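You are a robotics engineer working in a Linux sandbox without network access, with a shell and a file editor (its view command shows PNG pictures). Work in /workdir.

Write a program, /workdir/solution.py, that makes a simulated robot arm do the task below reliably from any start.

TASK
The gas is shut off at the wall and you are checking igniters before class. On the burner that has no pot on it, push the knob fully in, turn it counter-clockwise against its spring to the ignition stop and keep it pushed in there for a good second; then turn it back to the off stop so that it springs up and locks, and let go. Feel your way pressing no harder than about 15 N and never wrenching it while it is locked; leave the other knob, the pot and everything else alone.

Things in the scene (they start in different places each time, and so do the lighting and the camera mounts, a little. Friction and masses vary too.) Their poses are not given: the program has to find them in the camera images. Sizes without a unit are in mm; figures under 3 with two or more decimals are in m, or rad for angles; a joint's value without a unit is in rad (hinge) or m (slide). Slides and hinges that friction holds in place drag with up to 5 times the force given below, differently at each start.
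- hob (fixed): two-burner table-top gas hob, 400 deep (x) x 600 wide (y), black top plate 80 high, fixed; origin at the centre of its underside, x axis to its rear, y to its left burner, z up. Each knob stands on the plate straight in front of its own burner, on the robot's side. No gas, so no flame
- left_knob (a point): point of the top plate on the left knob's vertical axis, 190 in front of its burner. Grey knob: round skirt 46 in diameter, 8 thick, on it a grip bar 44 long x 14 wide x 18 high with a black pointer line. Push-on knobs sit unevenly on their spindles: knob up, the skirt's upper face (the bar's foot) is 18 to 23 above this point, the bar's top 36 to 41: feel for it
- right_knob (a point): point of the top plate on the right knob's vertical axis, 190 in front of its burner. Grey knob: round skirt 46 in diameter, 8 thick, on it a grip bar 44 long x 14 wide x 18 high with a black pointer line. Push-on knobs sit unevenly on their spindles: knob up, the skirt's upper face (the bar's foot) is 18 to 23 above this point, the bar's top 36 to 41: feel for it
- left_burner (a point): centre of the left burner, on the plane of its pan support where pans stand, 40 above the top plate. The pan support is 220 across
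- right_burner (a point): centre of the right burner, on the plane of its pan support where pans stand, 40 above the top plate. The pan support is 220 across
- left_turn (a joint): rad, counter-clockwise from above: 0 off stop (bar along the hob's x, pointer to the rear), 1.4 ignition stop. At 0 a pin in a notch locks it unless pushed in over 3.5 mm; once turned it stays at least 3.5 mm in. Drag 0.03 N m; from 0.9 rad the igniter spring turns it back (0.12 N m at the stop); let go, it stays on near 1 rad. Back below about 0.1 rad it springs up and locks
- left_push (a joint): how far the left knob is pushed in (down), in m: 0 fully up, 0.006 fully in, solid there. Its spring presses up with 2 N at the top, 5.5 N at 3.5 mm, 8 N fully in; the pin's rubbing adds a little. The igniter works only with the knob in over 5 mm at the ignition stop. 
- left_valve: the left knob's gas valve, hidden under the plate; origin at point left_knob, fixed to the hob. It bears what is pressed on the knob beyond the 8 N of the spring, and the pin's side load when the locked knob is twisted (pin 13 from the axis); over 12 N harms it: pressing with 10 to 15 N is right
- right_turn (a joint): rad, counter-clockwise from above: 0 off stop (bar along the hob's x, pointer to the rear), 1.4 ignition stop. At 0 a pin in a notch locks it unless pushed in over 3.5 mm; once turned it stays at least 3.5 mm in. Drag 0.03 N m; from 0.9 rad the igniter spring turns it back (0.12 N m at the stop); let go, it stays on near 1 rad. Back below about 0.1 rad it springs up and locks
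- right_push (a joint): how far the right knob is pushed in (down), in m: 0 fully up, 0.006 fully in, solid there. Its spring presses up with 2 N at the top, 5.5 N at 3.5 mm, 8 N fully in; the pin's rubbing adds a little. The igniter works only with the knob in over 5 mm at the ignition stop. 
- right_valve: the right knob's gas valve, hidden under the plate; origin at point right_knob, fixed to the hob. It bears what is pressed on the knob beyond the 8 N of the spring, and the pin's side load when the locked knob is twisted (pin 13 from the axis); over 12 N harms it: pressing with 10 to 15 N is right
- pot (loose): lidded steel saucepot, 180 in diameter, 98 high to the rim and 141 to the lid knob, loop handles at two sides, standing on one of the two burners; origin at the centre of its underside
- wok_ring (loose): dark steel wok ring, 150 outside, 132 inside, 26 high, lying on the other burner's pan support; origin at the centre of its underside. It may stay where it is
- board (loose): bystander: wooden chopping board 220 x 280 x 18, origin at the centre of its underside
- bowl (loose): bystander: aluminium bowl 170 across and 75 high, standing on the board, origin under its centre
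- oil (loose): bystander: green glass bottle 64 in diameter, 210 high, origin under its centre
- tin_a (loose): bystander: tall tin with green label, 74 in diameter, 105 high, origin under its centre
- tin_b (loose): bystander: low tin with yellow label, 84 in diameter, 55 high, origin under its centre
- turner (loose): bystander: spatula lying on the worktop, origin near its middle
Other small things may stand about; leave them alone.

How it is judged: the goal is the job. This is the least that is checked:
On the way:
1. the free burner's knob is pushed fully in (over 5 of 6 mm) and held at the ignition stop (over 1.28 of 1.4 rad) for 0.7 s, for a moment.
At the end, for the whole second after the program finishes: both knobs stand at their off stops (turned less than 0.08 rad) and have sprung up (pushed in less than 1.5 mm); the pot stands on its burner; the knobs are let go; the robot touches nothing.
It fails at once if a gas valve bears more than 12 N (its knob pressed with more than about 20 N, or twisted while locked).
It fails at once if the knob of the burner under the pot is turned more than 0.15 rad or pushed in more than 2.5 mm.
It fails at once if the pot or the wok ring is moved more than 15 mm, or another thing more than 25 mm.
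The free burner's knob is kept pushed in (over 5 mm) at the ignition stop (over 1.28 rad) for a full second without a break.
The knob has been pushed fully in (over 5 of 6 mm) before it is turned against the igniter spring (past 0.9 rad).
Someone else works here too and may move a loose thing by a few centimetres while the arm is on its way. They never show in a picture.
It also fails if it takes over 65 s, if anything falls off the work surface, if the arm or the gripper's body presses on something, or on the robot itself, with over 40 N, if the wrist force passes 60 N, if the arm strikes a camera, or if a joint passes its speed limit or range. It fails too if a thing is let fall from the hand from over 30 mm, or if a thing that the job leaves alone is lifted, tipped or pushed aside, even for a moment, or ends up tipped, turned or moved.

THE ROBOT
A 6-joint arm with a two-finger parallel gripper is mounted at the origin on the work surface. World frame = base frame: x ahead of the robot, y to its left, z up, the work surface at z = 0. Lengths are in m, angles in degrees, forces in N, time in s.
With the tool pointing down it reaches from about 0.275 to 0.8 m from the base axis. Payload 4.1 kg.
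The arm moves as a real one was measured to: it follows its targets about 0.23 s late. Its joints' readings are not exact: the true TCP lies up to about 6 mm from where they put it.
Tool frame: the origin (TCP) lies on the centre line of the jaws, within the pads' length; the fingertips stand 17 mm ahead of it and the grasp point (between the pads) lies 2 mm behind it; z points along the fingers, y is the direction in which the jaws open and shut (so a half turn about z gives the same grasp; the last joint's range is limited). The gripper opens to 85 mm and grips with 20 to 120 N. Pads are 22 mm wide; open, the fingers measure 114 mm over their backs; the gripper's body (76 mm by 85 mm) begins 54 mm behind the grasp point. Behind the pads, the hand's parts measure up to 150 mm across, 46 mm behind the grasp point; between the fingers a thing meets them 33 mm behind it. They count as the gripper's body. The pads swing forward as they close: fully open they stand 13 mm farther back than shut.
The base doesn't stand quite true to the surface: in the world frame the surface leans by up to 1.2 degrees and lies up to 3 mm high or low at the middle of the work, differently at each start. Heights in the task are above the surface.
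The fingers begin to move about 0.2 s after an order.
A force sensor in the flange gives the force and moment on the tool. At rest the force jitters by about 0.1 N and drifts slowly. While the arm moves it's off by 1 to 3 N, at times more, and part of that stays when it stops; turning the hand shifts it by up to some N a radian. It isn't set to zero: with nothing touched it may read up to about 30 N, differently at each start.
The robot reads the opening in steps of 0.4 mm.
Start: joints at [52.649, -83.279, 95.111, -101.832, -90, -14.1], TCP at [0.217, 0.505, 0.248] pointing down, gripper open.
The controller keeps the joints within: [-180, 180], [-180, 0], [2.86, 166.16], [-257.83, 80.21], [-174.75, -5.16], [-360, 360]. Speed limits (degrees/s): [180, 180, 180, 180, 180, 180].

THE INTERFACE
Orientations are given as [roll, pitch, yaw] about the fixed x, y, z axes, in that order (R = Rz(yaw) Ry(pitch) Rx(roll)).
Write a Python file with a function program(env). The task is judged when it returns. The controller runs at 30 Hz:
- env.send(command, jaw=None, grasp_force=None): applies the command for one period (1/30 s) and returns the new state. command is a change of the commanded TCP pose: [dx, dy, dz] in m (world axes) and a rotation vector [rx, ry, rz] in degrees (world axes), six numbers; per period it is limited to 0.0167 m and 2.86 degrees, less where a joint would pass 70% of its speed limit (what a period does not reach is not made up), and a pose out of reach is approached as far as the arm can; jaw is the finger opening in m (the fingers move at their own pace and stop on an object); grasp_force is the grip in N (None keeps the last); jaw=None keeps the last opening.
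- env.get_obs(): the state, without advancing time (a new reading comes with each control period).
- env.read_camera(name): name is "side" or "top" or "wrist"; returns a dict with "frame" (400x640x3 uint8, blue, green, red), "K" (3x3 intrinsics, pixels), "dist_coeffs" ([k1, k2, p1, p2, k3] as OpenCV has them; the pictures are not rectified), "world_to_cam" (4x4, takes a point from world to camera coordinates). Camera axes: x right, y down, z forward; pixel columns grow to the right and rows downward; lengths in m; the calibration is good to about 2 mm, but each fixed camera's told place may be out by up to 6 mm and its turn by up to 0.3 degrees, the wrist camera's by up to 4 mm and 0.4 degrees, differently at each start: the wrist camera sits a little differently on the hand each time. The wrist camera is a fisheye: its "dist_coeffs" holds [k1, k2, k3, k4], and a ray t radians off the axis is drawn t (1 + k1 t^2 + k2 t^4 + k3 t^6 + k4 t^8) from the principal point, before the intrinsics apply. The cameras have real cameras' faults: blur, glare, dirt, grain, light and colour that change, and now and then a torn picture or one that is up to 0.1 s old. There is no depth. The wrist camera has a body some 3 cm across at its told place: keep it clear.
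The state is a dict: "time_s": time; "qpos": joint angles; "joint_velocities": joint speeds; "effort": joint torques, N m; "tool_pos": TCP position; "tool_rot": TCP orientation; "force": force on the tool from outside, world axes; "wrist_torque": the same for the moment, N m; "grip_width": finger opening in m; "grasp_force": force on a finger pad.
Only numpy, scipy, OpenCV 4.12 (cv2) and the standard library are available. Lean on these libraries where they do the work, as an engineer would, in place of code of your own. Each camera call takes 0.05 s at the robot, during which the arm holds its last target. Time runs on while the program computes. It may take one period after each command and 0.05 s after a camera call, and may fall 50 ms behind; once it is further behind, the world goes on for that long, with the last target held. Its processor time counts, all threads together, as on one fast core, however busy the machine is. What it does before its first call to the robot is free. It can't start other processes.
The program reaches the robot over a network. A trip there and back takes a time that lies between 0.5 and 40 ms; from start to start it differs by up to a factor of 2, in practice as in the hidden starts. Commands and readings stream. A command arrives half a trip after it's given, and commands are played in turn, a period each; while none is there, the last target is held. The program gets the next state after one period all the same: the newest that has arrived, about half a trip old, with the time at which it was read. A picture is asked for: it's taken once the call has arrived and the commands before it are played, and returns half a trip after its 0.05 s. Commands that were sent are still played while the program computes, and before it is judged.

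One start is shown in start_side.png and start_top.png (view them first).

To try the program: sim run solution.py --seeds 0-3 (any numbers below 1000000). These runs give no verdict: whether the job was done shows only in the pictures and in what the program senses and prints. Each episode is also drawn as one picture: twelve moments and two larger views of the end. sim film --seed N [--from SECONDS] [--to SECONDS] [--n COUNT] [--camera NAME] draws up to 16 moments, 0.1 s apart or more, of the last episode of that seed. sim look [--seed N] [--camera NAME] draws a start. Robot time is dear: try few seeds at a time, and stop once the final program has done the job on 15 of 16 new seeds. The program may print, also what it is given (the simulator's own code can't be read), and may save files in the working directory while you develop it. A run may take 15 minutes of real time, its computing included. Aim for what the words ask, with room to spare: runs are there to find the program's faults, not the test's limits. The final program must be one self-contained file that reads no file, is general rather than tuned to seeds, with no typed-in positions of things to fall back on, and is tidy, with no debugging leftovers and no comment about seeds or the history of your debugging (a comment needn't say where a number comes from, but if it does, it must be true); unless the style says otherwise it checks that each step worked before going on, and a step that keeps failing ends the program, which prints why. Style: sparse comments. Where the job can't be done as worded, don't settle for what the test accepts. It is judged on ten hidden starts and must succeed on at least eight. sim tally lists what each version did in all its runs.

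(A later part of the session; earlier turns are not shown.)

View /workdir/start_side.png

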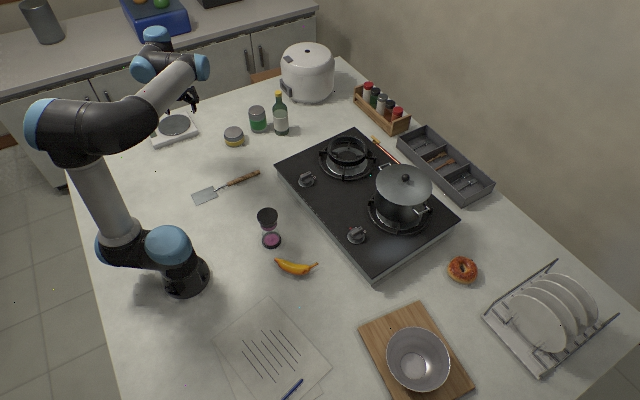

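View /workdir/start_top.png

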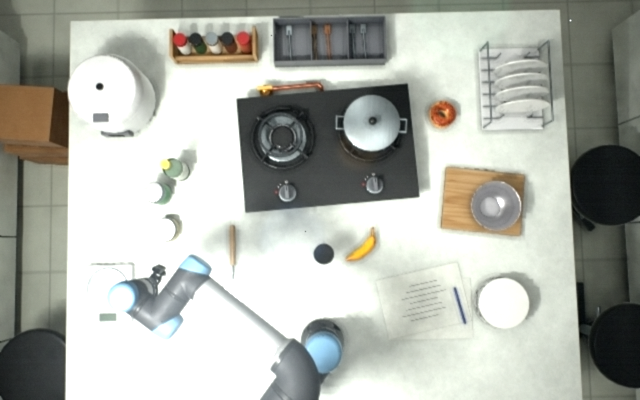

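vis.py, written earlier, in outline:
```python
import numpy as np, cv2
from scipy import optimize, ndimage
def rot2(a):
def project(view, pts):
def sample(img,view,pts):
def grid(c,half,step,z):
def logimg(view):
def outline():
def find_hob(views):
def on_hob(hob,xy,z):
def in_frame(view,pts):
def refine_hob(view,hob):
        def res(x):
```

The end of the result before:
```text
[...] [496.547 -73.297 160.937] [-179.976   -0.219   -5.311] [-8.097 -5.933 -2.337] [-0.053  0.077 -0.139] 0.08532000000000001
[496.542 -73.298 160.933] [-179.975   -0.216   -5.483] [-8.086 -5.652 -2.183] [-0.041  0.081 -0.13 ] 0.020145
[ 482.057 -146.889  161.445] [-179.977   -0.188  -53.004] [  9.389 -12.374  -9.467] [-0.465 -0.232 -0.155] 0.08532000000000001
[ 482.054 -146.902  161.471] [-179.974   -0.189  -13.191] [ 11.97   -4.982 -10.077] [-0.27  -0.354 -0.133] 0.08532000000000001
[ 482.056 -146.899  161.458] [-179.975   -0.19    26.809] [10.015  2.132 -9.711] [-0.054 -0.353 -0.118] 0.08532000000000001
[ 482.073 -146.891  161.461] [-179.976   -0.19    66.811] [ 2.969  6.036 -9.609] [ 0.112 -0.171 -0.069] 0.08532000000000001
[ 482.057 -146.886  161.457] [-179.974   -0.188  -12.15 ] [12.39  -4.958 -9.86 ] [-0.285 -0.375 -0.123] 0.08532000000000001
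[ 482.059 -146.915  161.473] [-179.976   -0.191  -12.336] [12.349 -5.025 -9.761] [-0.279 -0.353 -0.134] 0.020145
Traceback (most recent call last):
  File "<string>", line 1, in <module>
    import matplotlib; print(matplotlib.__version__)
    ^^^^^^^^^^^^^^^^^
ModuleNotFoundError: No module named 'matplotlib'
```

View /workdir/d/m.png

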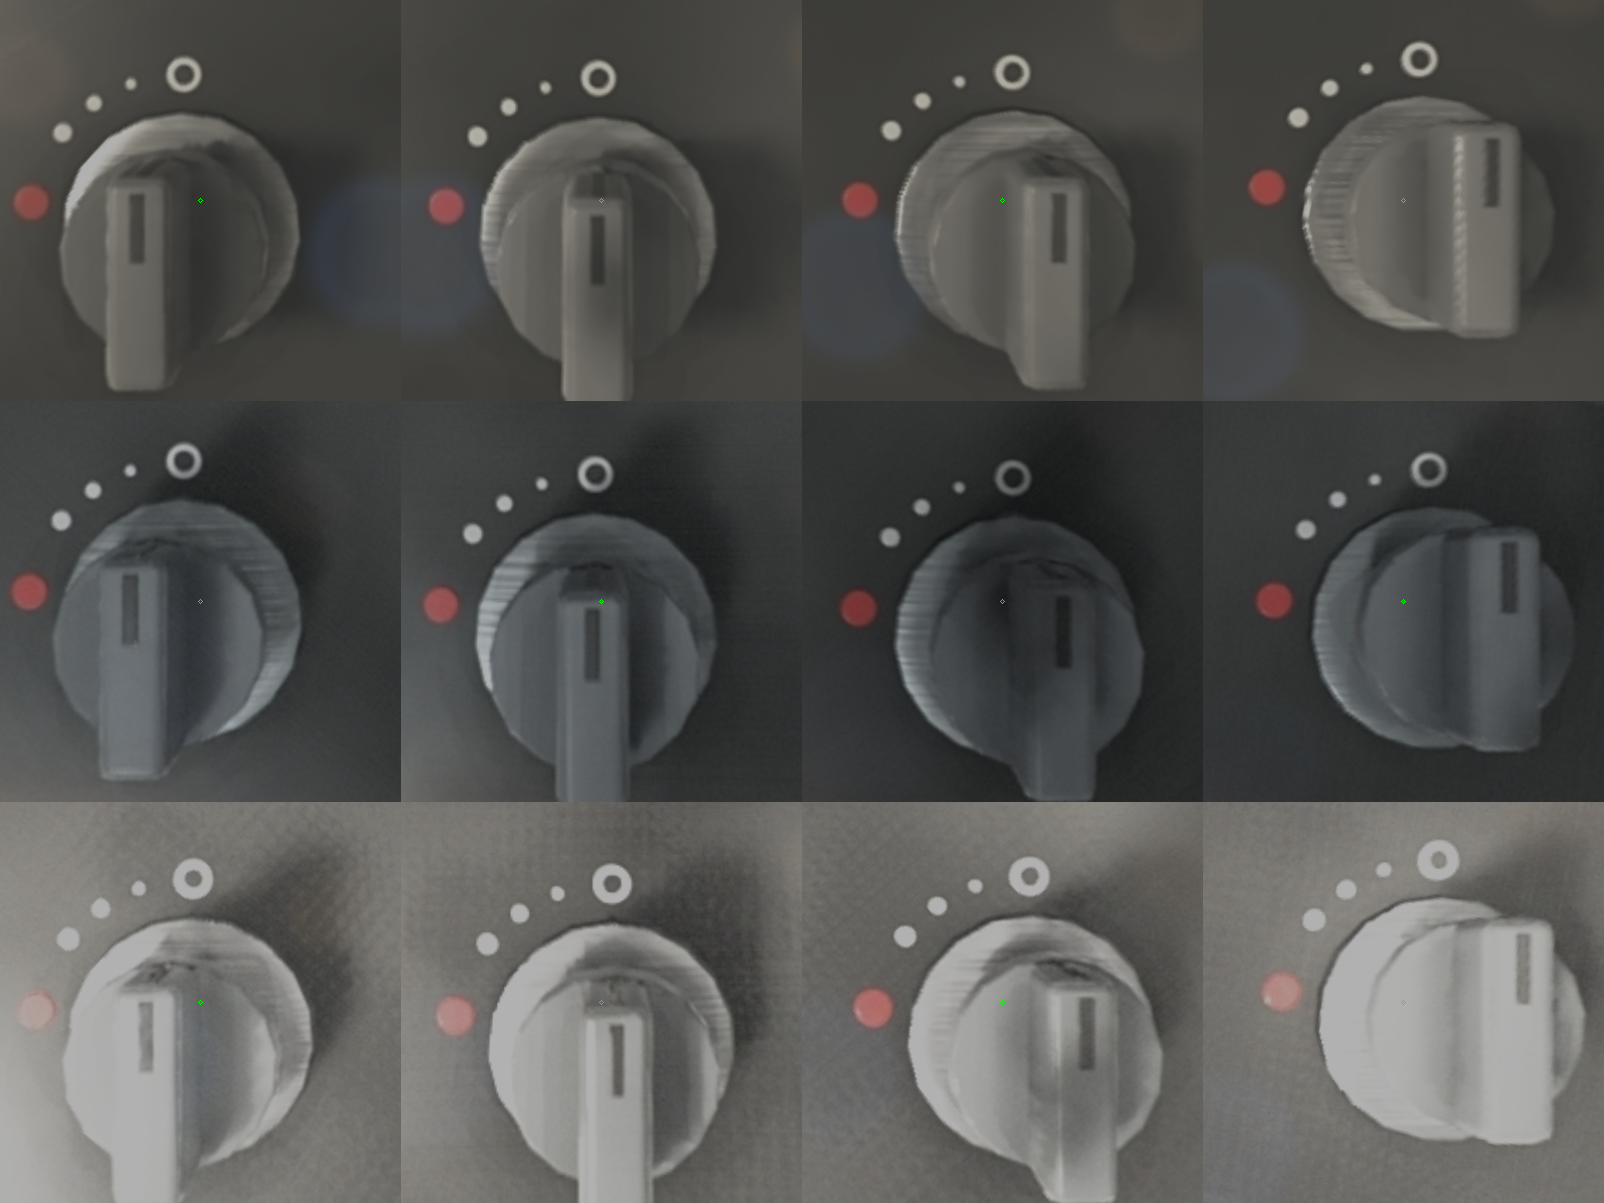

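```bash
cd /workdir; cat >> vis.py <<'E'
from scipy.spatial.transform import Rotation
DIAL_R=0.038
MARK_ANGLES=np.array([0,0.35,0.62,0.9,1.4])
MARK_RADII=np.array([4.3,1.5,2.0,2.3,4.3])*1e-3
def marks_xy(ang=MARK_ANGLES):
    return DIAL_R*np.stack([np.cos(ang),np.sin(ang)],-1)
def find_marks(view,knob,yaw):
    step=0.0004
    frame=np.array([*knob[:2],yaw])
    G=grid((0.012,0.012),(0.056,0.056),step,0)[...,:2]
    img=sample(view["frame"].max(2).astype(np.float32),view,on_hob(frame,G,knob[2]))
    img=cv2.GaussianBlur(img,(0,0),1)
    found=[];maps=[]
    for k,(c,r) in enumerate(zip(marks_xy(),MARK_RADII)):
        n=int((r+0.002)/step); d=np.hypot(*np.mgrid[-n:n+1,-n:n+1])*step
        t=((d<r)&(d>(0.0024 if k==0 else -1))).astype(np.float32)
        m=cv2.matchTemplate(img,cv2.GaussianBlur(t,(0,0),1.2),cv2.TM_CCOEFF_NORMED)
        maps.append(np.pad(m,n))
    cells=(marks_xy()-G[0,0])/step; w=50
    tot=sum(cv2.getRectSubPix(ndimage.maximum_filter(m,5),(2*w+1,2*w+1),(c[1],c[0])) for m,c in zip(maps,cells))
    shift=np.array(np.unravel_index(tot.argmax(),tot.shape))-w
    out=[]
    for m,c in zip(maps,cells):
        i,j=np.round(c+shift).astype(int)-5
        win=m[i:i+11,j:j+11]
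        pk=win.max(); com=ndimage.center_of_mass(np.clip(win-0.85*pk,0,None))
        out.append((*(G[0,0]+(np.array(com)+(i,j))*step),pk))
    out=np.array(out)
    return project(view,on_hob(frame,out[:,:2],knob[2])),out[:,2]
def fit_dial(shots,knob,yaw,free=False):
    def res(x):
        T=np.eye(4);T[:3,:3]=Rotation.from_rotvec(x[7:10]).as_matrix();T[:3,3]=x[4:7]
        xy=marks_xy()
        if free: xy=xy+np.vstack([[0,0],x[10:].reshape(3,2),[0,0]])
        P=on_hob(x[[0,1,3]],xy,x[2])
        r=[((project({**v,"world_to_cam":T@v["world_to_cam"]},P)-uv)[ok]).ravel()/0.4 for v,uv,ok in shots]
        return np.concatenate(r+[x[4:7]/0.003,x[7:10]/0.004])
    return optimize.least_squares(res,[*knob,yaw]+[0]*(12 if free else 6),loss='soft_l1',x_scale=0.001)
E
cat > t3.py <<'E'
from vis import *
import pickle,glob,os,time
np.set_printoptions(precision=3,suppress=True,linewidth=200)
for f in sorted(glob.glob('d/c_*.pkl'),key=os.path.getmtime):
    d=pickle.load(open(f,'rb')); h=d['h']
    k=on_hob(h,[-.145,.15*d['side_']],PLATE); shots=[]
    for v,o in d['close'][:4]:
        uv,s=find_marks(v,k,h[2]); print(s); shots.append((v,uv,s>0.6))
    for fr in (0,1):
      r=fit_dial(shots,k,h[2],fr); x=r.x
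      print((x[:2]-h[:2])@rot2(h[2])*1000,x[2]*1000,np.degrees(x[3]-h[2]),x[4:7]*1000,np.degrees(x[7:10]),x[10:]*1000,r.fun.std()*.4)
    if 1:
      P=on_hob(x[[0,1,3]],np.array([[np.cos(a),np.sin(a)] for a in np.arange(0,6.28,.3)])*.029,x[2])
      T=np.eye(4);T[:3,:3]=Rotation.from_rotvec(x[7:10]).as_matrix();T[:3,3]=x[4:7]
      G=on_hob(x[[0,1,3]],grid((0,0),(.05,.05),.00025,0)[...,:2],x[2]); r=[]
      for v,_,_ in shots:
        v={**v,"world_to_cam":T@v["world_to_cam"]}
        im=sample(v['frame'],v,G)[::-1,::-1].copy()
        for a in np.arange(0,6.28,.2): cv2.circle(im,(round(200+116*np.cos(a)),round(200+116*np.sin(a))),1,(0,255,0))
        r.append(im)
      rows=globals().setdefault('rows',[]); rows.append(np.hstack(r))
cv2.imwrite('d/m.png',np.vstack(rows))
for o in d['log'][140:420:4]: print(round(o['time_s'],2),o['tool_pos'],round(o['tool_rot'][2],1),o['force'],o['wrist_torque'])
E
python3 t3.py
```

View /workdir/d/m.png

```text
[0.98  0.972 0.985 0.992 0.981]
[0.985 0.992 0.994 0.978 0.99 ]
[0.97  0.988 0.991 0.988 0.987]
[0.976 0.992 0.989 0.988 0.986]
[-142.86  -148.715] 82.98240621870767 -0.2173875284666924 [0.424 3.581 0.763] [-0.06   0.003 -0.003] [] 0.08751510694989852
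[-142.853 -148.712] 83.10334885406901 -0.23517186067509524 [0.431 3.542 0.76 ] [-0.059  0.001 -0.003] [-0.04   0.009 -0.041 -0.003 -0.045 -0.039] 0.08177236628623344
[0.93  0.99  0.99  0.993 0.983]
[0.941 0.987 0.987 0.986 0.983]
[0.94  0.986 0.978 0.988 0.987]
[0.926 0.979 0.994 0.992 0.989]
[-142.359 -151.758] 86.62697854517076 0.13257159709875008 [-2.922  2.17   0.567] [-0.073 -0.059 -0.001] [] 0.11272748809267025
[-142.346 -151.74 ] 86.86026965410097 0.1667038198675869 [-2.922  2.109  0.556] [-0.066 -0.058 -0.001] [-0.082 -0.061 -0.06  -0.095 -0.019 -0.1  ] 0.09136351307476552
[0.86  0.955 0.9   0.912 0.923]
[0.888 0.954 0.936 0.935 0.943]
[0.862 0.971 0.942 0.945 0.958]
[0.814 0.954 0.903 0.913 0.944]
[-143.516 -151.948] 89.07642058665138 -0.11632872527582182 [0.853 2.483 0.62 ] [-0.118 -0.104 -0.038] [] 0.14886034845790427
[-143.519 -151.926] 89.34663318636574 -0.09943291646793201 [0.877 2.382 0.605] [-0.118 -0.11  -0.039] [-0.063 -0.051 -0.072 -0.072 -0.008 -0.116] 0.13119958374289156
5.15 [ 0.535 -0.121  0.373] -13.5 [  9.682  -5.896 -11.369] [-0.306 -0.312 -0.123]
5.28 [ 0.51  -0.134  0.351] -13.3 [ 12.451  -5.983 -10.909] [-0.32  -0.286 -0.124]
5.42 [ 0.493 -0.142  0.336] -13.2 [ 11.204  -4.963 -11.342] [-0.336 -0.274 -0.136]
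5.55 [ 0.486 -0.145  0.33 ] -13.1 [12.143 -4.781 -9.403] [-0.282 -0.325 -0.132]
5.68 [ 0.483 -0.146  0.328] -13.1 [12.507 -5.044 -9.665] [-0.293 -0.354 -0.129]
5.82 [ 0.482 -0.147  0.327] -13.1 [12.539 -4.791 -9.88 ] [-0.265 -0.356 -0.134]
5.95 [ 0.482 -0.147  0.326] -13.1 [12.877 -5.02  -9.641] [-0.278 -0.362 -0.134]
6.08 [ 0.482 -0.147  0.323] -13.1 [12.28  -4.264 -9.725] [-0.273 -0.364 -0.127]
6.22 [ 0.482 -0.147  0.312] -13.1 [12.125 -6.404 -8.872] [-0.288 -0.37  -0.129]
6.35 [ 0.482 -0.147  0.293] -13.1 [11.863 -5.306 -8.594] [-0.274 -0.369 -0.127]
6.48 [ 0.483 -0.147  0.27 ] -13.1 [11.396 -5.588 -9.519] [-0.277 -0.372 -0.129]
6.62 [ 0.483 -0.147  0.243] -13.1 [11.901 -4.534 -9.667] [-0.265 -0.354 -0.123]
6.75 [ 0.483 -0.147  0.217] -13.1 [12.255 -5.316 -9.695] [-0.279 -0.356 -0.119]
6.88 [ 0.483 -0.147  0.193] -13.1 [13.058 -5.064 -8.883] [-0.282 -0.383 -0.126]
7.02 [ 0.482 -0.147  0.176] -13.1 [ 12.124  -5.22  -10.26 ] [-0.291 -0.359 -0.123]
7.15 [ 0.482 -0.147  0.167] -13.1 [12.305 -4.762 -9.483] [-0.279 -0.369 -0.13 ]
7.28 [ 0.482 -0.147  0.163] -13.1 [ 12.654  -4.936 -10.077] [-0.284 -0.38  -0.135]
7.42 [ 0.482 -0.147  0.162] -13.1 [ 12.069  -5.201 -10.019] [-0.289 -0.357 -0.141]
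7.55 [ 0.482 -0.147  0.162] -13.1 [12.572 -5.083 -9.799] [-0.273 -0.369 -0.13 ]
7.68 [ 0.482 -0.147  0.162] -13.4 [12.283 -5.045 -9.781] [-0.276 -0.365 -0.131]
7.82 [ 0.482 -0.147  0.161] -14.7 [12.526 -5.105 -9.854] [-0.293 -0.373 -0.134]
7.95 [ 0.482 -0.147  0.161] -17.6 [11.87  -5.735 -9.533] [-0.307 -0.34  -0.123]
8.08 [ 0.482 -0.147  0.161] -21.7 [12.304 -6.158 -9.608] [-0.314 -0.35  -0.134]
8.22 [ 0.482 -0.147  0.161] -26.8 [11.26  -7.343 -9.379] [-0.348 -0.318 -0.128]
8.35 [ 0.482 -0.147  0.161] -32.5 [11.051 -9.613 -9.306] [-0.385 -0.32  -0.133]
8.48 [ 0.482 -0.147  0.161] -38.2 [ 11.151 -10.078  -9.258] [-0.416 -0.312 -0.141]
8.62 [ 0.482 -0.147  0.161] -43.5 [ 10.65  -11.703 -10.154] [-0.436 -0.275 -0.145]
8.75 [ 0.482 -0.147  0.161] -47.8 [ 10.815 -11.065  -9.844] [-0.444 -0.257 -0.144]
8.88 [ 0.482 -0.147  0.161] -50.8 [  9.692 -11.677 -10.094] [-0.45  -0.234 -0.152]
9.02 [ 0.482 -0.147  0.161] -52.3 [  9.291 -12.357  -9.568] [-0.477 -0.224 -0.135]
9.15 [ 0.482 -0.147  0.161] -52.8 [  9.42  -12.403  -9.751] [-0.482 -0.223 -0.133]
9.28 [ 0.482 -0.147  0.161] -53.0 [  9.389 -12.374  -9.467] [-0.465 -0.232 -0.155]
9.49 [ 0.482 -0.147  0.161] -53.1 [  9.329 -12.41   -9.725] [-0.472 -0.228 -0.136]
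9.62 [ 0.482 -0.147  0.161] -52.6 [  9.885 -12.192  -9.35 ] [-0.465 -0.222 -0.14 ]
9.76 [ 0.482 -0.147  0.161] -50.9 [ 10.018 -12.163  -9.698] [-0.474 -0.241 -0.153]
9.89 [ 0.482 -0.147  0.161] -47.7 [  9.399 -11.669  -9.625] [-0.456 -0.247 -0.14 ]
10.03 [ 0.482 -0.147  0.161] -43.3 [ 10.29   -9.645 -10.884] [-0.427 -0.268 -0.139]
10.16 [ 0.482 -0.147  0.161] -38.0 [ 10.983  -9.069 -10.262] [-0.423 -0.306 -0.131]
10.29 [ 0.482 -0.147  0.161] -32.3 [11.621 -8.934 -9.567] [-0.367 -0.337 -0.144]
10.43 [ 0.482 -0.147  0.161] -26.6 [12.231 -7.47  -9.563] [-0.358 -0.332 -0.136]
10.56 [ 0.482 -0.147  0.161] -21.5 [12.304 -6.659 -9.515] [-0.318 -0.35  -0.126]
10.69 [ 0.482 -0.147  0.161] -17.5 [12.787 -5.941 -9.219] [-0.294 -0.366 -0.123]
10.82 [ 0.482 -0.147  0.161] -14.9 [12.033 -5.902 -9.567] [-0.292 -0.377 -0.124]
10.96 [ 0.482 -0.147  0.161] -13.7 [ 12.464  -4.991 -10.12 ] [-0.277 -0.362 -0.121]
11.09 [ 0.482 -0.147  0.161] -13.3 [ 12.241  -5.055 -10.   ] [-0.281 -0.354 -0.135]
11.3 [ 0.482 -0.147  0.161] -13.1 [ 11.976  -5.146 -10.042] [-0.279 -0.347 -0.127]
11.43 [ 0.482 -0.147  0.161] -13.1 [ 12.065  -4.908 -10.268] [-0.29  -0.356 -0.126]
11.57 [ 0.482 -0.147  0.161] -12.3 [ 12.065  -4.632 -10.017] [-0.277 -0.368 -0.127]
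11.7 [ 0.482 -0.147  0.161] -10.2 [12.176 -4.817 -9.662] [-0.265 -0.376 -0.139]
11.83 [ 0.482 -0.147  0.161] -6.7 [ 11.91   -4.102 -10.018] [-0.248 -0.374 -0.132]
11.97 [ 0.482 -0.147  0.161] -2.0 [ 12.158  -3.022 -10.227] [-0.23  -0.382 -0.124]
12.1 [ 0.482 -0.147  0.161] 3.4 [11.744 -1.929 -9.995] [-0.181 -0.361 -0.12 ]
12.23 [ 0.482 -0.147  0.161] 9.2 [11.331 -0.577 -9.214] [-0.154 -0.374 -0.115]
12.37 [ 0.482 -0.147  0.161] 14.7 [10.975  0.537 -9.903] [-0.118 -0.362 -0.119]
12.5 [ 0.482 -0.147  0.161] 19.6 [10.832  1.653 -9.628] [-0.09  -0.377 -0.123]
12.63 [ 0.482 -0.147  0.161] 23.3 [ 9.592  1.93  -9.277] [-0.065 -0.341 -0.095]
12.77 [ 0.482 -0.147  0.161] 25.5 [ 9.865  2.25  -9.508] [-0.036 -0.342 -0.1  ]
12.9 [ 0.482 -0.147  0.161] 26.4 [ 9.863  2.176 -9.57 ] [-0.055 -0.352 -0.101]
13.03 [ 0.482 -0.147  0.161] 26.7 [ 9.947  1.94  -9.466] [-0.056 -0.347 -0.097]
13.24 [ 0.482 -0.147  0.161] 26.9 [ 9.897  1.996 -9.465] [-0.052 -0.353 -0.099]
13.38 [ 0.482 -0.147  0.161] 27.0 [ 9.822  2.207 -9.585] [-0.049 -0.331 -0.096]
13.51 [ 0.482 -0.147  0.161] 28.1 [ 9.24  2.8  -9.52] [-0.032 -0.308 -0.098]
13.64 [ 0.482 -0.147  0.161] 30.5 [  8.871   2.226 -10.192] [-0.039 -0.34  -0.09 ]
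13.78 [ 0.482 -0.147  0.161] 34.4 [ 8.574  3.166 -9.001] [-0.006 -0.317 -0.096]
13.91 [ 0.482 -0.147  0.161] 39.3 [ 7.516  3.453 -9.386] [ 0.011 -0.299 -0.091]
14.04 [ 0.482 -0.147  0.161] 44.9 [ 6.856  5.026 -9.504] [ 0.036 -0.284 -0.081]
14.18 [ 0.482 -0.147  0.161] 50.6 [ 5.838  5.444 -9.217] [ 0.052 -0.244 -0.081]
14.31 [ 0.482 -0.147  0.161] 56.0 [ 4.932  5.85  -9.329] [ 0.085 -0.232 -0.08 ]
14.44 [ 0.482 -0.147  0.161] 60.7 [  4.374   5.922 -10.358] [ 0.089 -0.211 -0.056]
14.57 [ 0.482 -0.147  0.161] 64.0 [ 3.546  5.711 -9.48 ] [ 0.11  -0.181 -0.054]
```

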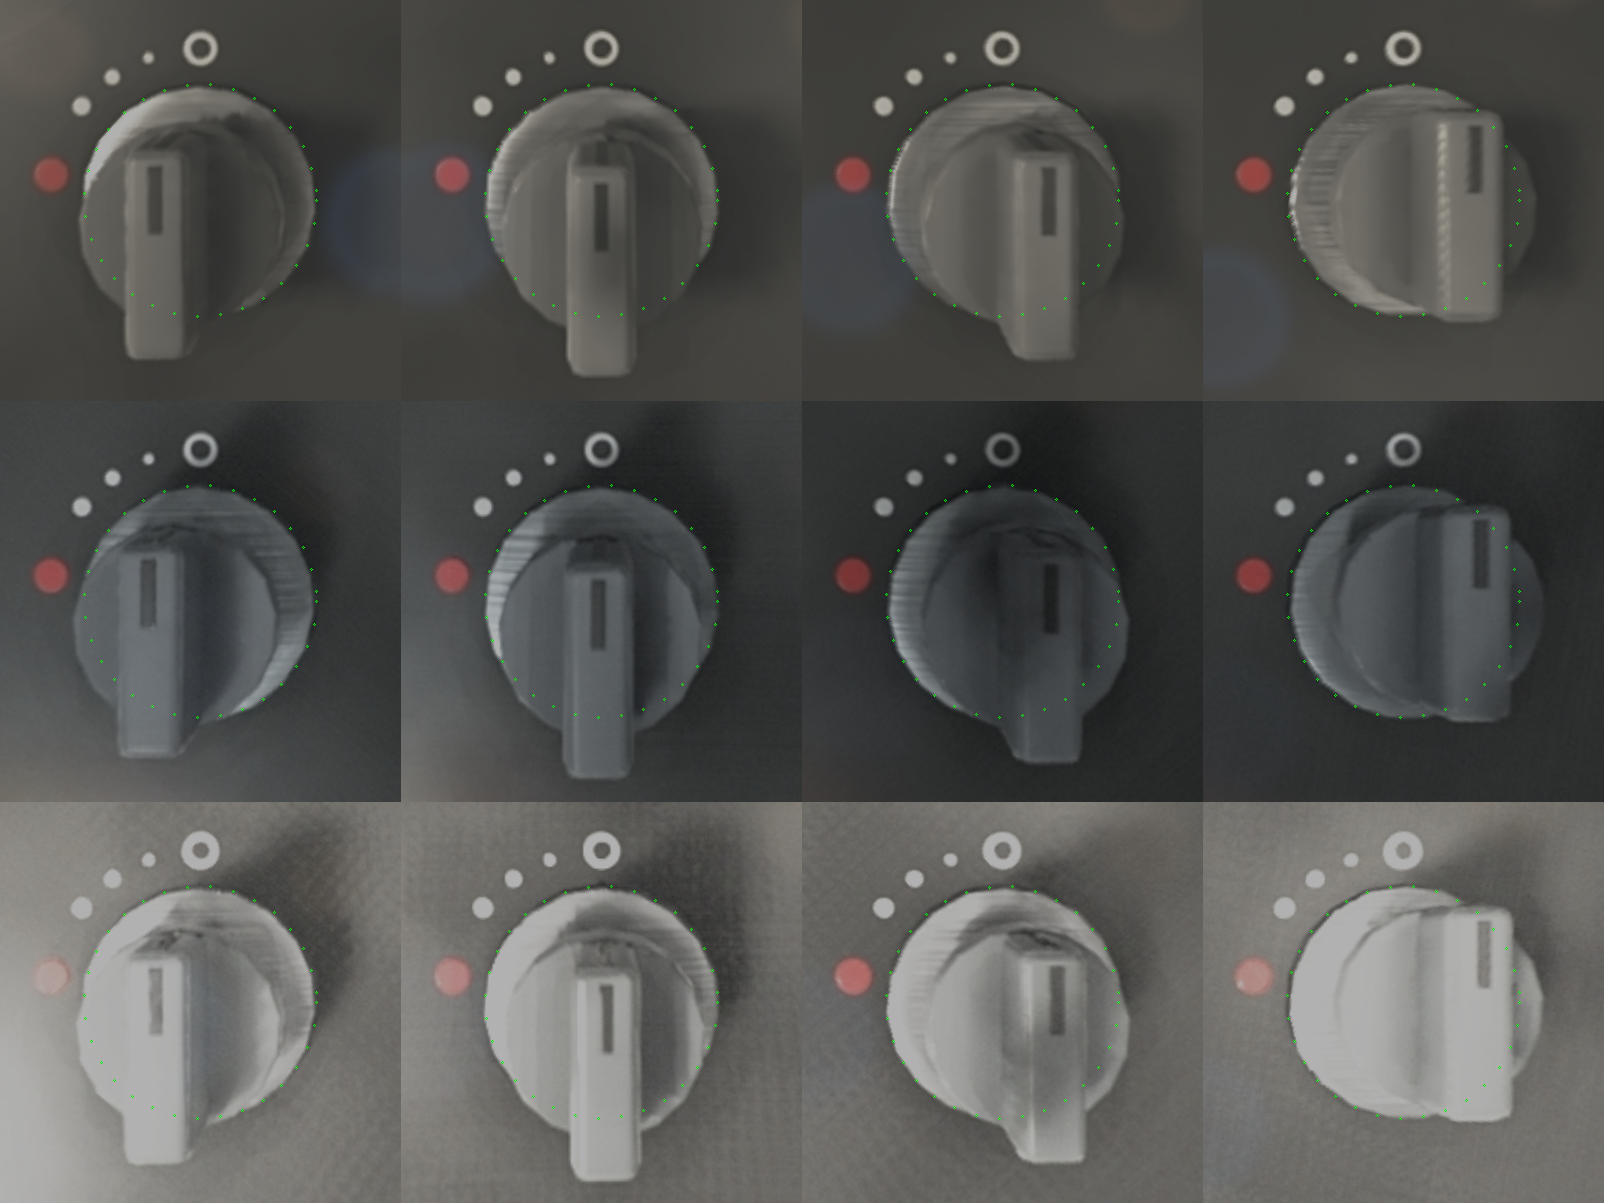

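```bash
cd /workdir; cat > solution.py <<'E'
"""Check the igniter of the free burner: push its knob in, turn, hold, turn back, let go."""
import cv2
import numpy as np
from scipy import ndimage, optimize
from scipy.spatial.transform import Rotation

DT = 1 / 30
TIP = 0.017
PLATE = 0.08
HOB_HALF = np.array([0.2, 0.3])
KNOB_X, BURNER_X, BURNER_Y = -0.145, 0.045, 0.15
LID_Z = 0.225
SKIRT = 0.0205
IGNITION = 1.4

# Marks printed round each knob: off ring, three dots, red ignition dot.
MARK_ANGLES = np.array([0, 0.35, 0.62, 0.9, IGNITION])
MARK_RADII = np.array([4.3, 1.5, 2.0, 2.3, 4.3]) * 1e-3
MARKS = 0.039 * np.stack([np.cos(MARK_ANGLES), np.sin(MARK_ANGLES)], -1)

JAW_OPEN, JAW_LOOSE = 0.085, 0.020
PRESS = 12.0


class Failed(Exception):
    pass


def rot2(a):
    return np.array([[np.cos(a), -np.sin(a)], [np.sin(a), np.cos(a)]])


def place(pose, xy, z):
    """World points of the points xy of the planar frame pose = (x, y, yaw), at height z."""
    p = np.asarray(xy) @ rot2(pose[2]).T + pose[:2]
    return np.concatenate([p, np.full(p.shape[:-1] + (1,), z)], -1)


def grid(centre, half, step):
    axes = [c + np.arange(-h, h + step / 2, step) for c, h in zip(centre, half)]
    return np.stack(np.meshgrid(*axes, indexing="ij"), -1)


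def project(view, points):
    T, dist = view["world_to_cam"], np.ravel(view["dist_coeffs"])
    cam = (points @ T[:3, :3].T + T[:3, 3]).reshape(-1, 1, 3)
    model = cv2.fisheye if len(dist) == 4 else cv2
    uv = model.projectPoints(cam, np.zeros(3), np.zeros(3), view["K"], dist)[0]
    return uv.reshape(points.shape[:-1] + (2,))


def sample(image, view, points):
    uv = project(view, points).astype(np.float32)
    return cv2.remap(image, uv, None, cv2.INTER_LINEAR, borderMode=cv2.BORDER_REPLICATE)


def grey(view, blur=0.7):
    image = cv2.cvtColor(view["frame"], cv2.COLOR_BGR2GRAY).astype(np.float32)
    return cv2.GaussianBlur(image, (0, 0), blur)


def hob_outline():
    normals = np.repeat([[1.0, 0], [-1, 0], [0, 1], [0, -1]], 40, axis=0)
    along = np.tile(np.linspace(-0.95, 0.95, 40), 4)[:, None]
    return (normals + along * np.abs(normals[:, ::-1])) * HOB_HALF, normals


def find_hob(views):
    """Search the worktop for a dark rectangle of the plate's size; returns pose and score."""
    step, r = 0.008, 47
    cells = grid((0.55, 0), (0.6, 0.7), step)
    edges = 0
    for view in views:
        flat = sample(np.log(grey(view, 1.1) + 8), view, place(np.zeros(3), cells, PLATE))
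        g = np.array(np.gradient(cv2.GaussianBlur(flat, (0, 0), 0.8)))
        edges = edges + g / (np.hypot(*g) + 0.06)
    points, normals = hob_outline()
    found = []
    for yaw in np.radians(np.arange(-45, 46, 1.5)):
        i, j = np.round(points @ rot2(yaw).T / step).astype(int).T + r
        kernel = np.zeros((2, 2 * r + 1, 2 * r + 1), np.float32)
        kernel[:, i, j] = rot2(yaw) @ normals.T
        score = sum(cv2.matchTemplate(e, k, cv2.TM_CCORR) for e, k in zip(edges, kernel))
        i, j = np.unravel_index(score.argmax(), score.shape)
        found.append((score[i, j] / len(points), *cells[i + r, j + r], yaw))
    score, *pose = max(found)
    return np.array(pose), score


def refine_hob(view, hob):
    """Fit the plate's outline to the edges of one picture; returns pose and inlier count."""
    image = grey(view)
    points, normals = hob_outline()
    for reach in (0.025, 0.008):
        offsets = np.arange(-reach, reach, 0.0005)
        lines = place(hob, points[:, None] + offsets[:, None] * normals[:, None], PLATE)
        slope = ndimage.gaussian_filter1d(sample(image, view, lines), 2, axis=1, order=1)
        ok = slope.max(1) > 1
        if ok.sum() < 20:
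            return hob, 0
        edge, n = lines[np.arange(len(points)), slope.argmax(1), :2][ok], normals[ok]

        def misfit(x):
            return ((edge - x[:2]) @ rot2(x[2]) * n).sum(1) - x[3] * (np.abs(n) @ HOB_HALF)

        fit = optimize.least_squares(misfit, [*hob, 1], loss="cauchy", f_scale=0.0015, x_scale=0.01)
        hob = fit.x[:3]
    return hob, (np.abs(fit.fun) < 0.002).sum()


def lid_evidence(view, hob, side):
    """Brightness and smoothness (logarithmic) where a lid on this burner would be."""
    cells = grid((0, 0), (0.06, 0.06), 0.002)
    inside = np.hypot(*cells.T) < 0.06
    patch = np.log(sample(grey(view), view, place(hob, cells + (BURNER_X, side * BURNER_Y), LID_Z)) + 8)
    busy = np.percentile(np.hypot(*np.gradient(patch))[inside], 75)
    return np.array([np.percentile(patch[inside], 35), -np.log(busy + 0.01)])


def find_marks(view, dial, z):
    """Pixels of the dial marks, and which of them were seen well."""
    step, reach = 0.0004, 50
    cells = grid((0.02, 0.02), (0.05, 0.05), step)
    image = sample(view["frame"].max(2).astype(np.float32), view, place(dial, cells, z))
    image = cv2.GaussianBlur(image, (0, 0), 1)
    maps = []
    for angle, radius in zip(MARK_ANGLES, MARK_RADII):
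        n = int((radius + 0.002) / step)
        d = np.hypot(*np.mgrid[-n:n + 1, -n:n + 1]) * step
        shape = (d < radius) & ((d > 0.0024) | (angle > 0))
        template = cv2.GaussianBlur(shape.astype(np.float32), (0, 0), 1.2)
        maps.append(np.pad(cv2.matchTemplate(image, template, cv2.TM_CCOEFF_NORMED), n))
    expected = np.round((MARKS - cells[0, 0]) / step).astype(int)
    total = sum(ndimage.maximum_filter(m, 5)[i - reach:i + reach + 1, j - reach:j + reach + 1]
                for m, (i, j) in zip(maps, expected))
    shift = np.array(np.unravel_index(total.argmax(), total.shape)) - reach
    spots, seen = [], []
    for m, (i, j) in zip(maps, expected + shift - 5):
        window = m[i:i + 11, j:j + 11]
        centre = ndimage.center_of_mass(np.clip(window - window.max() + 0.15, 0, None))
        spots.append(cells[i, j] + np.array(centre) * step)
        seen.append(window.max() > 0.65)
    return project(view, place(dial, spots, z)), np.array(seen)


def fit_dial(shots, dial, z):
    """Fit the dial's pose together with the wrist camera's mounting error."""
    def misfit(x):
        mount = np.eye(4)
        mount[:3, :3], mount[:3, 3] = Rotation.from_rotvec(x[7:]).as_matrix(), x[4:7]
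        marks = place(x[:3], MARKS, x[3])
        pixels = [(project({**view, "world_to_cam": mount @ view["world_to_cam"]}, marks) - uv)[seen]
                  for view, uv, seen in shots]
        return np.concatenate([np.concatenate(pixels).ravel() / 0.4, x[4:7] / 0.003, x[7:] / 0.004])

    fit = optimize.least_squares(misfit, [*dial, z] + [0] * 6, loss="soft_l1", x_scale=0.001)
    return fit.x[:3], fit.x[3], 0.4 * np.percentile(np.abs(fit.fun[:-6]), 85)


class Arm:
    """Keeps the commanded position and yaw of a tool that points down."""

    def __init__(self, env):
        self.env = env
        self.obs = env.get_obs()
        self.pos, self.yaw = self.tcp, self.tool_yaw
        self.bias = lambda yaw: np.zeros(4)
        self.zero = np.zeros(4)
        self.load = np.zeros(4)

    @property
    def tcp(self):
        return np.array(self.obs["tool_pos"], float)

    @property
    def tool_yaw(self):
        return np.radians(self.obs["tool_rot"][2])

    @property
    def raw(self):
        return np.append(self.obs["force"], self.obs["wrist_torque"][2])

    def step(self, shift=(0, 0, 0), turn=0.0, **grip):
        self.obs = self.env.send([*shift, 0, 0, np.degrees(turn)], **grip)
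        self.pos, self.yaw = self.pos + shift, self.yaw + turn
        self.load = self.load + 0.4 * (self.raw - self.bias(self.tool_yaw) - self.zero - self.load)

    def wait(self, seconds, **grip):
        """Hold still; returns the mean load (fx, fy, fz, mz)."""
        loads = []
        for _ in range(round(seconds / DT)):
            self.step(**grip)
            loads.append(self.raw - self.bias(self.tool_yaw) - self.zero)
        return np.mean(loads, axis=0)

    def tare(self):
        self.zero = self.zero + self.wait(0.3)
        self.load = np.zeros(4)

    def glide(self, pos, yaw, speed=0.25, spin=0.9):
        shift, turn = pos - self.pos, yaw - self.yaw
        seconds = max(np.linalg.norm(shift) / speed, abs(turn) / spin, 0.4)
        s = np.linspace(0, 1, int(seconds / DT) + 2)
        for share in np.diff(s * s * (3 - 2 * s)):
            self.step(shift * share, turn * share)

    def go(self, pos, yaw, **pace):
        """Free move that is checked on arrival."""
        for _ in range(3):
            self.glide(pos, yaw, **pace)
            self.wait(0.6)
            if np.linalg.norm(self.tcp - pos) < 0.0005 and abs(self.tool_yaw - yaw) < 0.005:
                return
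            self.wait(0.3)
            self.pos, self.yaw = self.tcp, self.tool_yaw
        raise Failed(f"the arm does not reach {np.round(pos, 3)}")


def choose_knob(arm):
    """Returns the rough pose (x, y, yaw) of the free burner's dial."""
    for _ in range(3):
        views = [arm.env.read_camera(name) for name in ("top", "side")]
        hob, score = find_hob(views)
        if score > 0.5:
            break
    else:
        raise Failed("the hob is not to be seen")
    survey = place(hob, (0.02, 0), 0.44)
    arm.glide(np.append(arm.pos[:2] + 0.15 * (survey - arm.pos)[:2], 0.40), arm.yaw)
    arm.go(survey, hob[2])
    for _ in range(4):
        view = arm.env.read_camera("wrist")
        pose, inliers = refine_hob(view, hob)
        left = lid_evidence(view, pose, 1) - lid_evidence(view, pose, -1)
        print("hob", score, pose - hob, inliers, left)
        if inliers > 50 and abs(left.sum()) > 0.6:
            side = -np.sign(left.sum())
            print("free burner:", "left" if side > 0 else "right")
            return np.append(place(pose, (KNOB_X, side * BURNER_Y), 0)[:2], pose[2])
        arm.wait(0.3)
    raise Failed("cannot tell which burner holds the pot")


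def measure_knob(arm, dial):
    """Turn the hand above the knob to find its axis and the force sensor's shift with yaw."""
    hover = np.append(dial[:2], PLATE + 0.085)
    arm.glide(hover + (0, 0, 0.17), dial[2])
    for _ in range(2):
        shots, yaws, readings = [], [], []
        for angle in (1.5, 0.75, 0.0):
            arm.go(hover, dial[2] + angle, speed=0.15)
            readings.append(arm.wait(0.3) + arm.bias(arm.tool_yaw) + arm.zero)
            yaws.append(arm.tool_yaw)
            for _ in range(2):
                view = arm.env.read_camera("wrist")
                uv, seen = find_marks(view, dial, PLATE)
                if seen.sum() >= 3:
                    shots.append((view, uv, seen))
        if len(shots) >= 5:
            pose, z, error = fit_dial(shots, dial, PLATE)
            print("dial", pose - dial, z, error, len(shots))
            if error < 1.0 and abs(pose[2] - dial[2]) < 0.04 and abs(z - PLATE) < 0.018:
                curve = np.polynomial.polynomial.polyfit(yaws, readings, 2)
                arm.bias = lambda yaw: np.polynomial.polynomial.polyval(yaw, curve)
                return np.append(pose[:2], (pose[2] + dial[2]) / 2), z
    raise Failed("the dial marks round the knob are not to be made out")


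def program(env):
    arm = Arm(env)
    dial, z = measure_knob(arm, choose_knob(arm))
    arm.step(jaw=JAW_LOOSE, grasp_force=30)
    arm.go(np.append(dial[:2], z + 0.052 + TIP), dial[2] + 0.02)
    arm.tare()
    while arm.pos[2] > z + 0.03 + TIP and arm.load[2] < 3:
        arm.step((0, 0, -0.015 * DT))
    arm.wait(0.5)
    arm.tare()
    while arm.load[2] < 1.5 and arm.pos[2] > z + 0.008 + TIP:
        arm.step((0, 0, -0.003 * DT))
    print("touch", arm.tcp[2] - z - TIP)
    arm.wait(0.5)
    while arm.load[2] < 6.3:
        arm.step((0, 0, -0.0015 * DT))
    arm.wait(0.5)
    arm.wait(1.2, jaw=0.0)
    while arm.load[2] < 11:
        arm.step((0, 0, -0.0004 * DT))
    arm.wait(1)
    for sign in (1, -1):
        for _ in range(130):
            arm.step((0, 0, np.clip(arm.load[2] - 12, -4, 4) * 0.00005 * DT), sign * 0.0105)
        arm.wait(1.5)
    arm.wait(1, jaw=JAW_LOOSE)
    for _ in range(90):
        arm.step((0, 0, 0.003 * DT))
    arm.go(arm.pos + (0, 0, 0.05), arm.yaw)
E
cat > wrap.txt <<'E'

import pickle as _pk
_program=program
class _Env:
    def __init__(s,e): s.e=e; s.log=[]; s.pics=[]
    def get_obs(s): return s.e.get_obs()
    def send(s,c,**k):
        o=s.e.send(c,**k); s.log.append((list(c),k,o)); return o
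    def read_camera(s,n):
        v=s.e.read_camera(n); s.pics.append((n,len(s.log),v)); return v
def program(env):
    e=_Env(env); tag=int(abs(env.get_obs()['force'][0])*1e5); print('tag',tag)
    try: _program(e)
    finally: _pk.dump((e.log,e.pics),open(f'/workdir/d/r_{tag}.pkl','wb'))
E
cat > plot.py <<'E'
import pickle,sys,numpy as np,cv2
def plot(tag,t0=None):
    log,pics=pickle.load(open(f'd/r_{tag}.pkl','rb'))
    O=[l[2] for l in log]; t=np.array([o['time_s'] for o in O]); P=np.array([o['tool_pos'] for o in O])*1e3
    yaw=np.radians([o['tool_rot'][2] for o in O]); F=np.array([[*o['force'],o['wrist_torque'][2]] for o in O]); W=np.array([o['grip_width'] for o in O])*1e3
    i0=np.argmax(P[:,2]<P[:,2].min()+20); i1=len(t)-np.argmax(P[::-1,2]<P[:,2].min()+20)
    # bias by yaw from the stills at the wrist pictures
    idx=sorted({i for n,i,v in pics if n=='wrist' and P[i-1,2]<200 and i<i0})
    c=np.polynomial.polynomial.polyfit(yaw[np.array(idx)-1],[F[i-8:i].mean(0) for i in idx],2)
    F=F-np.polynomial.polynomial.polyval(yaw,c).T; F-=F[i0-15:i0+5].mean(0)
    s=slice(i0,i1); cz=np.cumsum([l[0][2] for l in log])*1e3; cz+=P[i0-1,2]-cz[i0-8]
    ch=[('z',[P[s,2]-P[:,2].min()],(-.5,10)),('Fz',[F[s,2]],(-2,20)),('Fx Fy',[F[s,0],F[s,1]],(-12,12)),('Mz',[F[s,3]],(-.6,.6)),('yaw',[yaw[s]-yaw[i0]],(-.2,1.6)),('dx dy, grip-14',[P[s,0]-P[i0,0],P[s,1]-P[i0,1],W[s]-14],(-2,2))]
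    H,Wd=170,950; im=np.full((H*len(ch),Wd,3),255,np.uint8); T=t[s]; X=40+(T-T[0])/(T[-1]-T[0])*(Wd-50)
    for k,(n,ys,(a,b)) in enumerate(ch):
        Y=lambda y:k*H+H-8-(np.clip(y,a,b)-a)/(b-a)*(H-16)
        for g in {'z':range(0,11,2),'Fz':[0,4,8,12,15,20],'Fx Fy':[-10,-5,0,5,10],'Mz':[-.4,-.2,0,.2,.4],'yaw':[0,.9,1.4]}.get(n,[-1,0,1]):
            cv2.line(im,(40,int(Y(g))),(Wd,int(Y(g))),(215,)*3); cv2.putText(im,str(g),(2,int(Y(g))+4),0,.4,(0,0,0))
        for y,c in zip(ys,[(200,0,0),(0,0,200),(0,150,0)]): cv2.polylines(im,[np.c_[X,Y(y)].astype(np.int32)],False,c)
        cv2.putText(im,f'{n} {tag if k==0 else ""}',(45,k*H+15),0,.5,(0,0,0))
    for tt in range(int(T[0])+1,int(T[-1])+1,2): cv2.putText(im,str(tt),(int(np.interp(tt,T,X)),len(im)-2),0,.4,(0,0,0))
    return im
cv2.imwrite('d/m.png',np.hstack([plot(a) for a in sys.argv[1:]]))
E
cat solution.py wrap.txt > dev.py; sim run dev.py --seeds 0; python3 plot.py 324796
```

View /workdir/d/m.png

```text
seed 0: ran (44.48 s, 0.28 s of it while the program computed)
  peaks (forces smoothed over 0.04 s; joint_speed as a share of its limit): {'wrist_N': 15.1, 'joint_speed': 0.41}
  printed:
    tag 324796
    hob 1.458586 [0.00389742 0.00070122 0.02894108] 87 [0.6015439 2.4328969]
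    free burner: right
    dial [ 0.00079865 -0.00247499 -0.00235643] 0.08299032476664854 0.14224950457417124 6
    touch 0.023155644724093025
seed 0 drawn, picture: /workdir/pics/film_9_0.png
1 run
```

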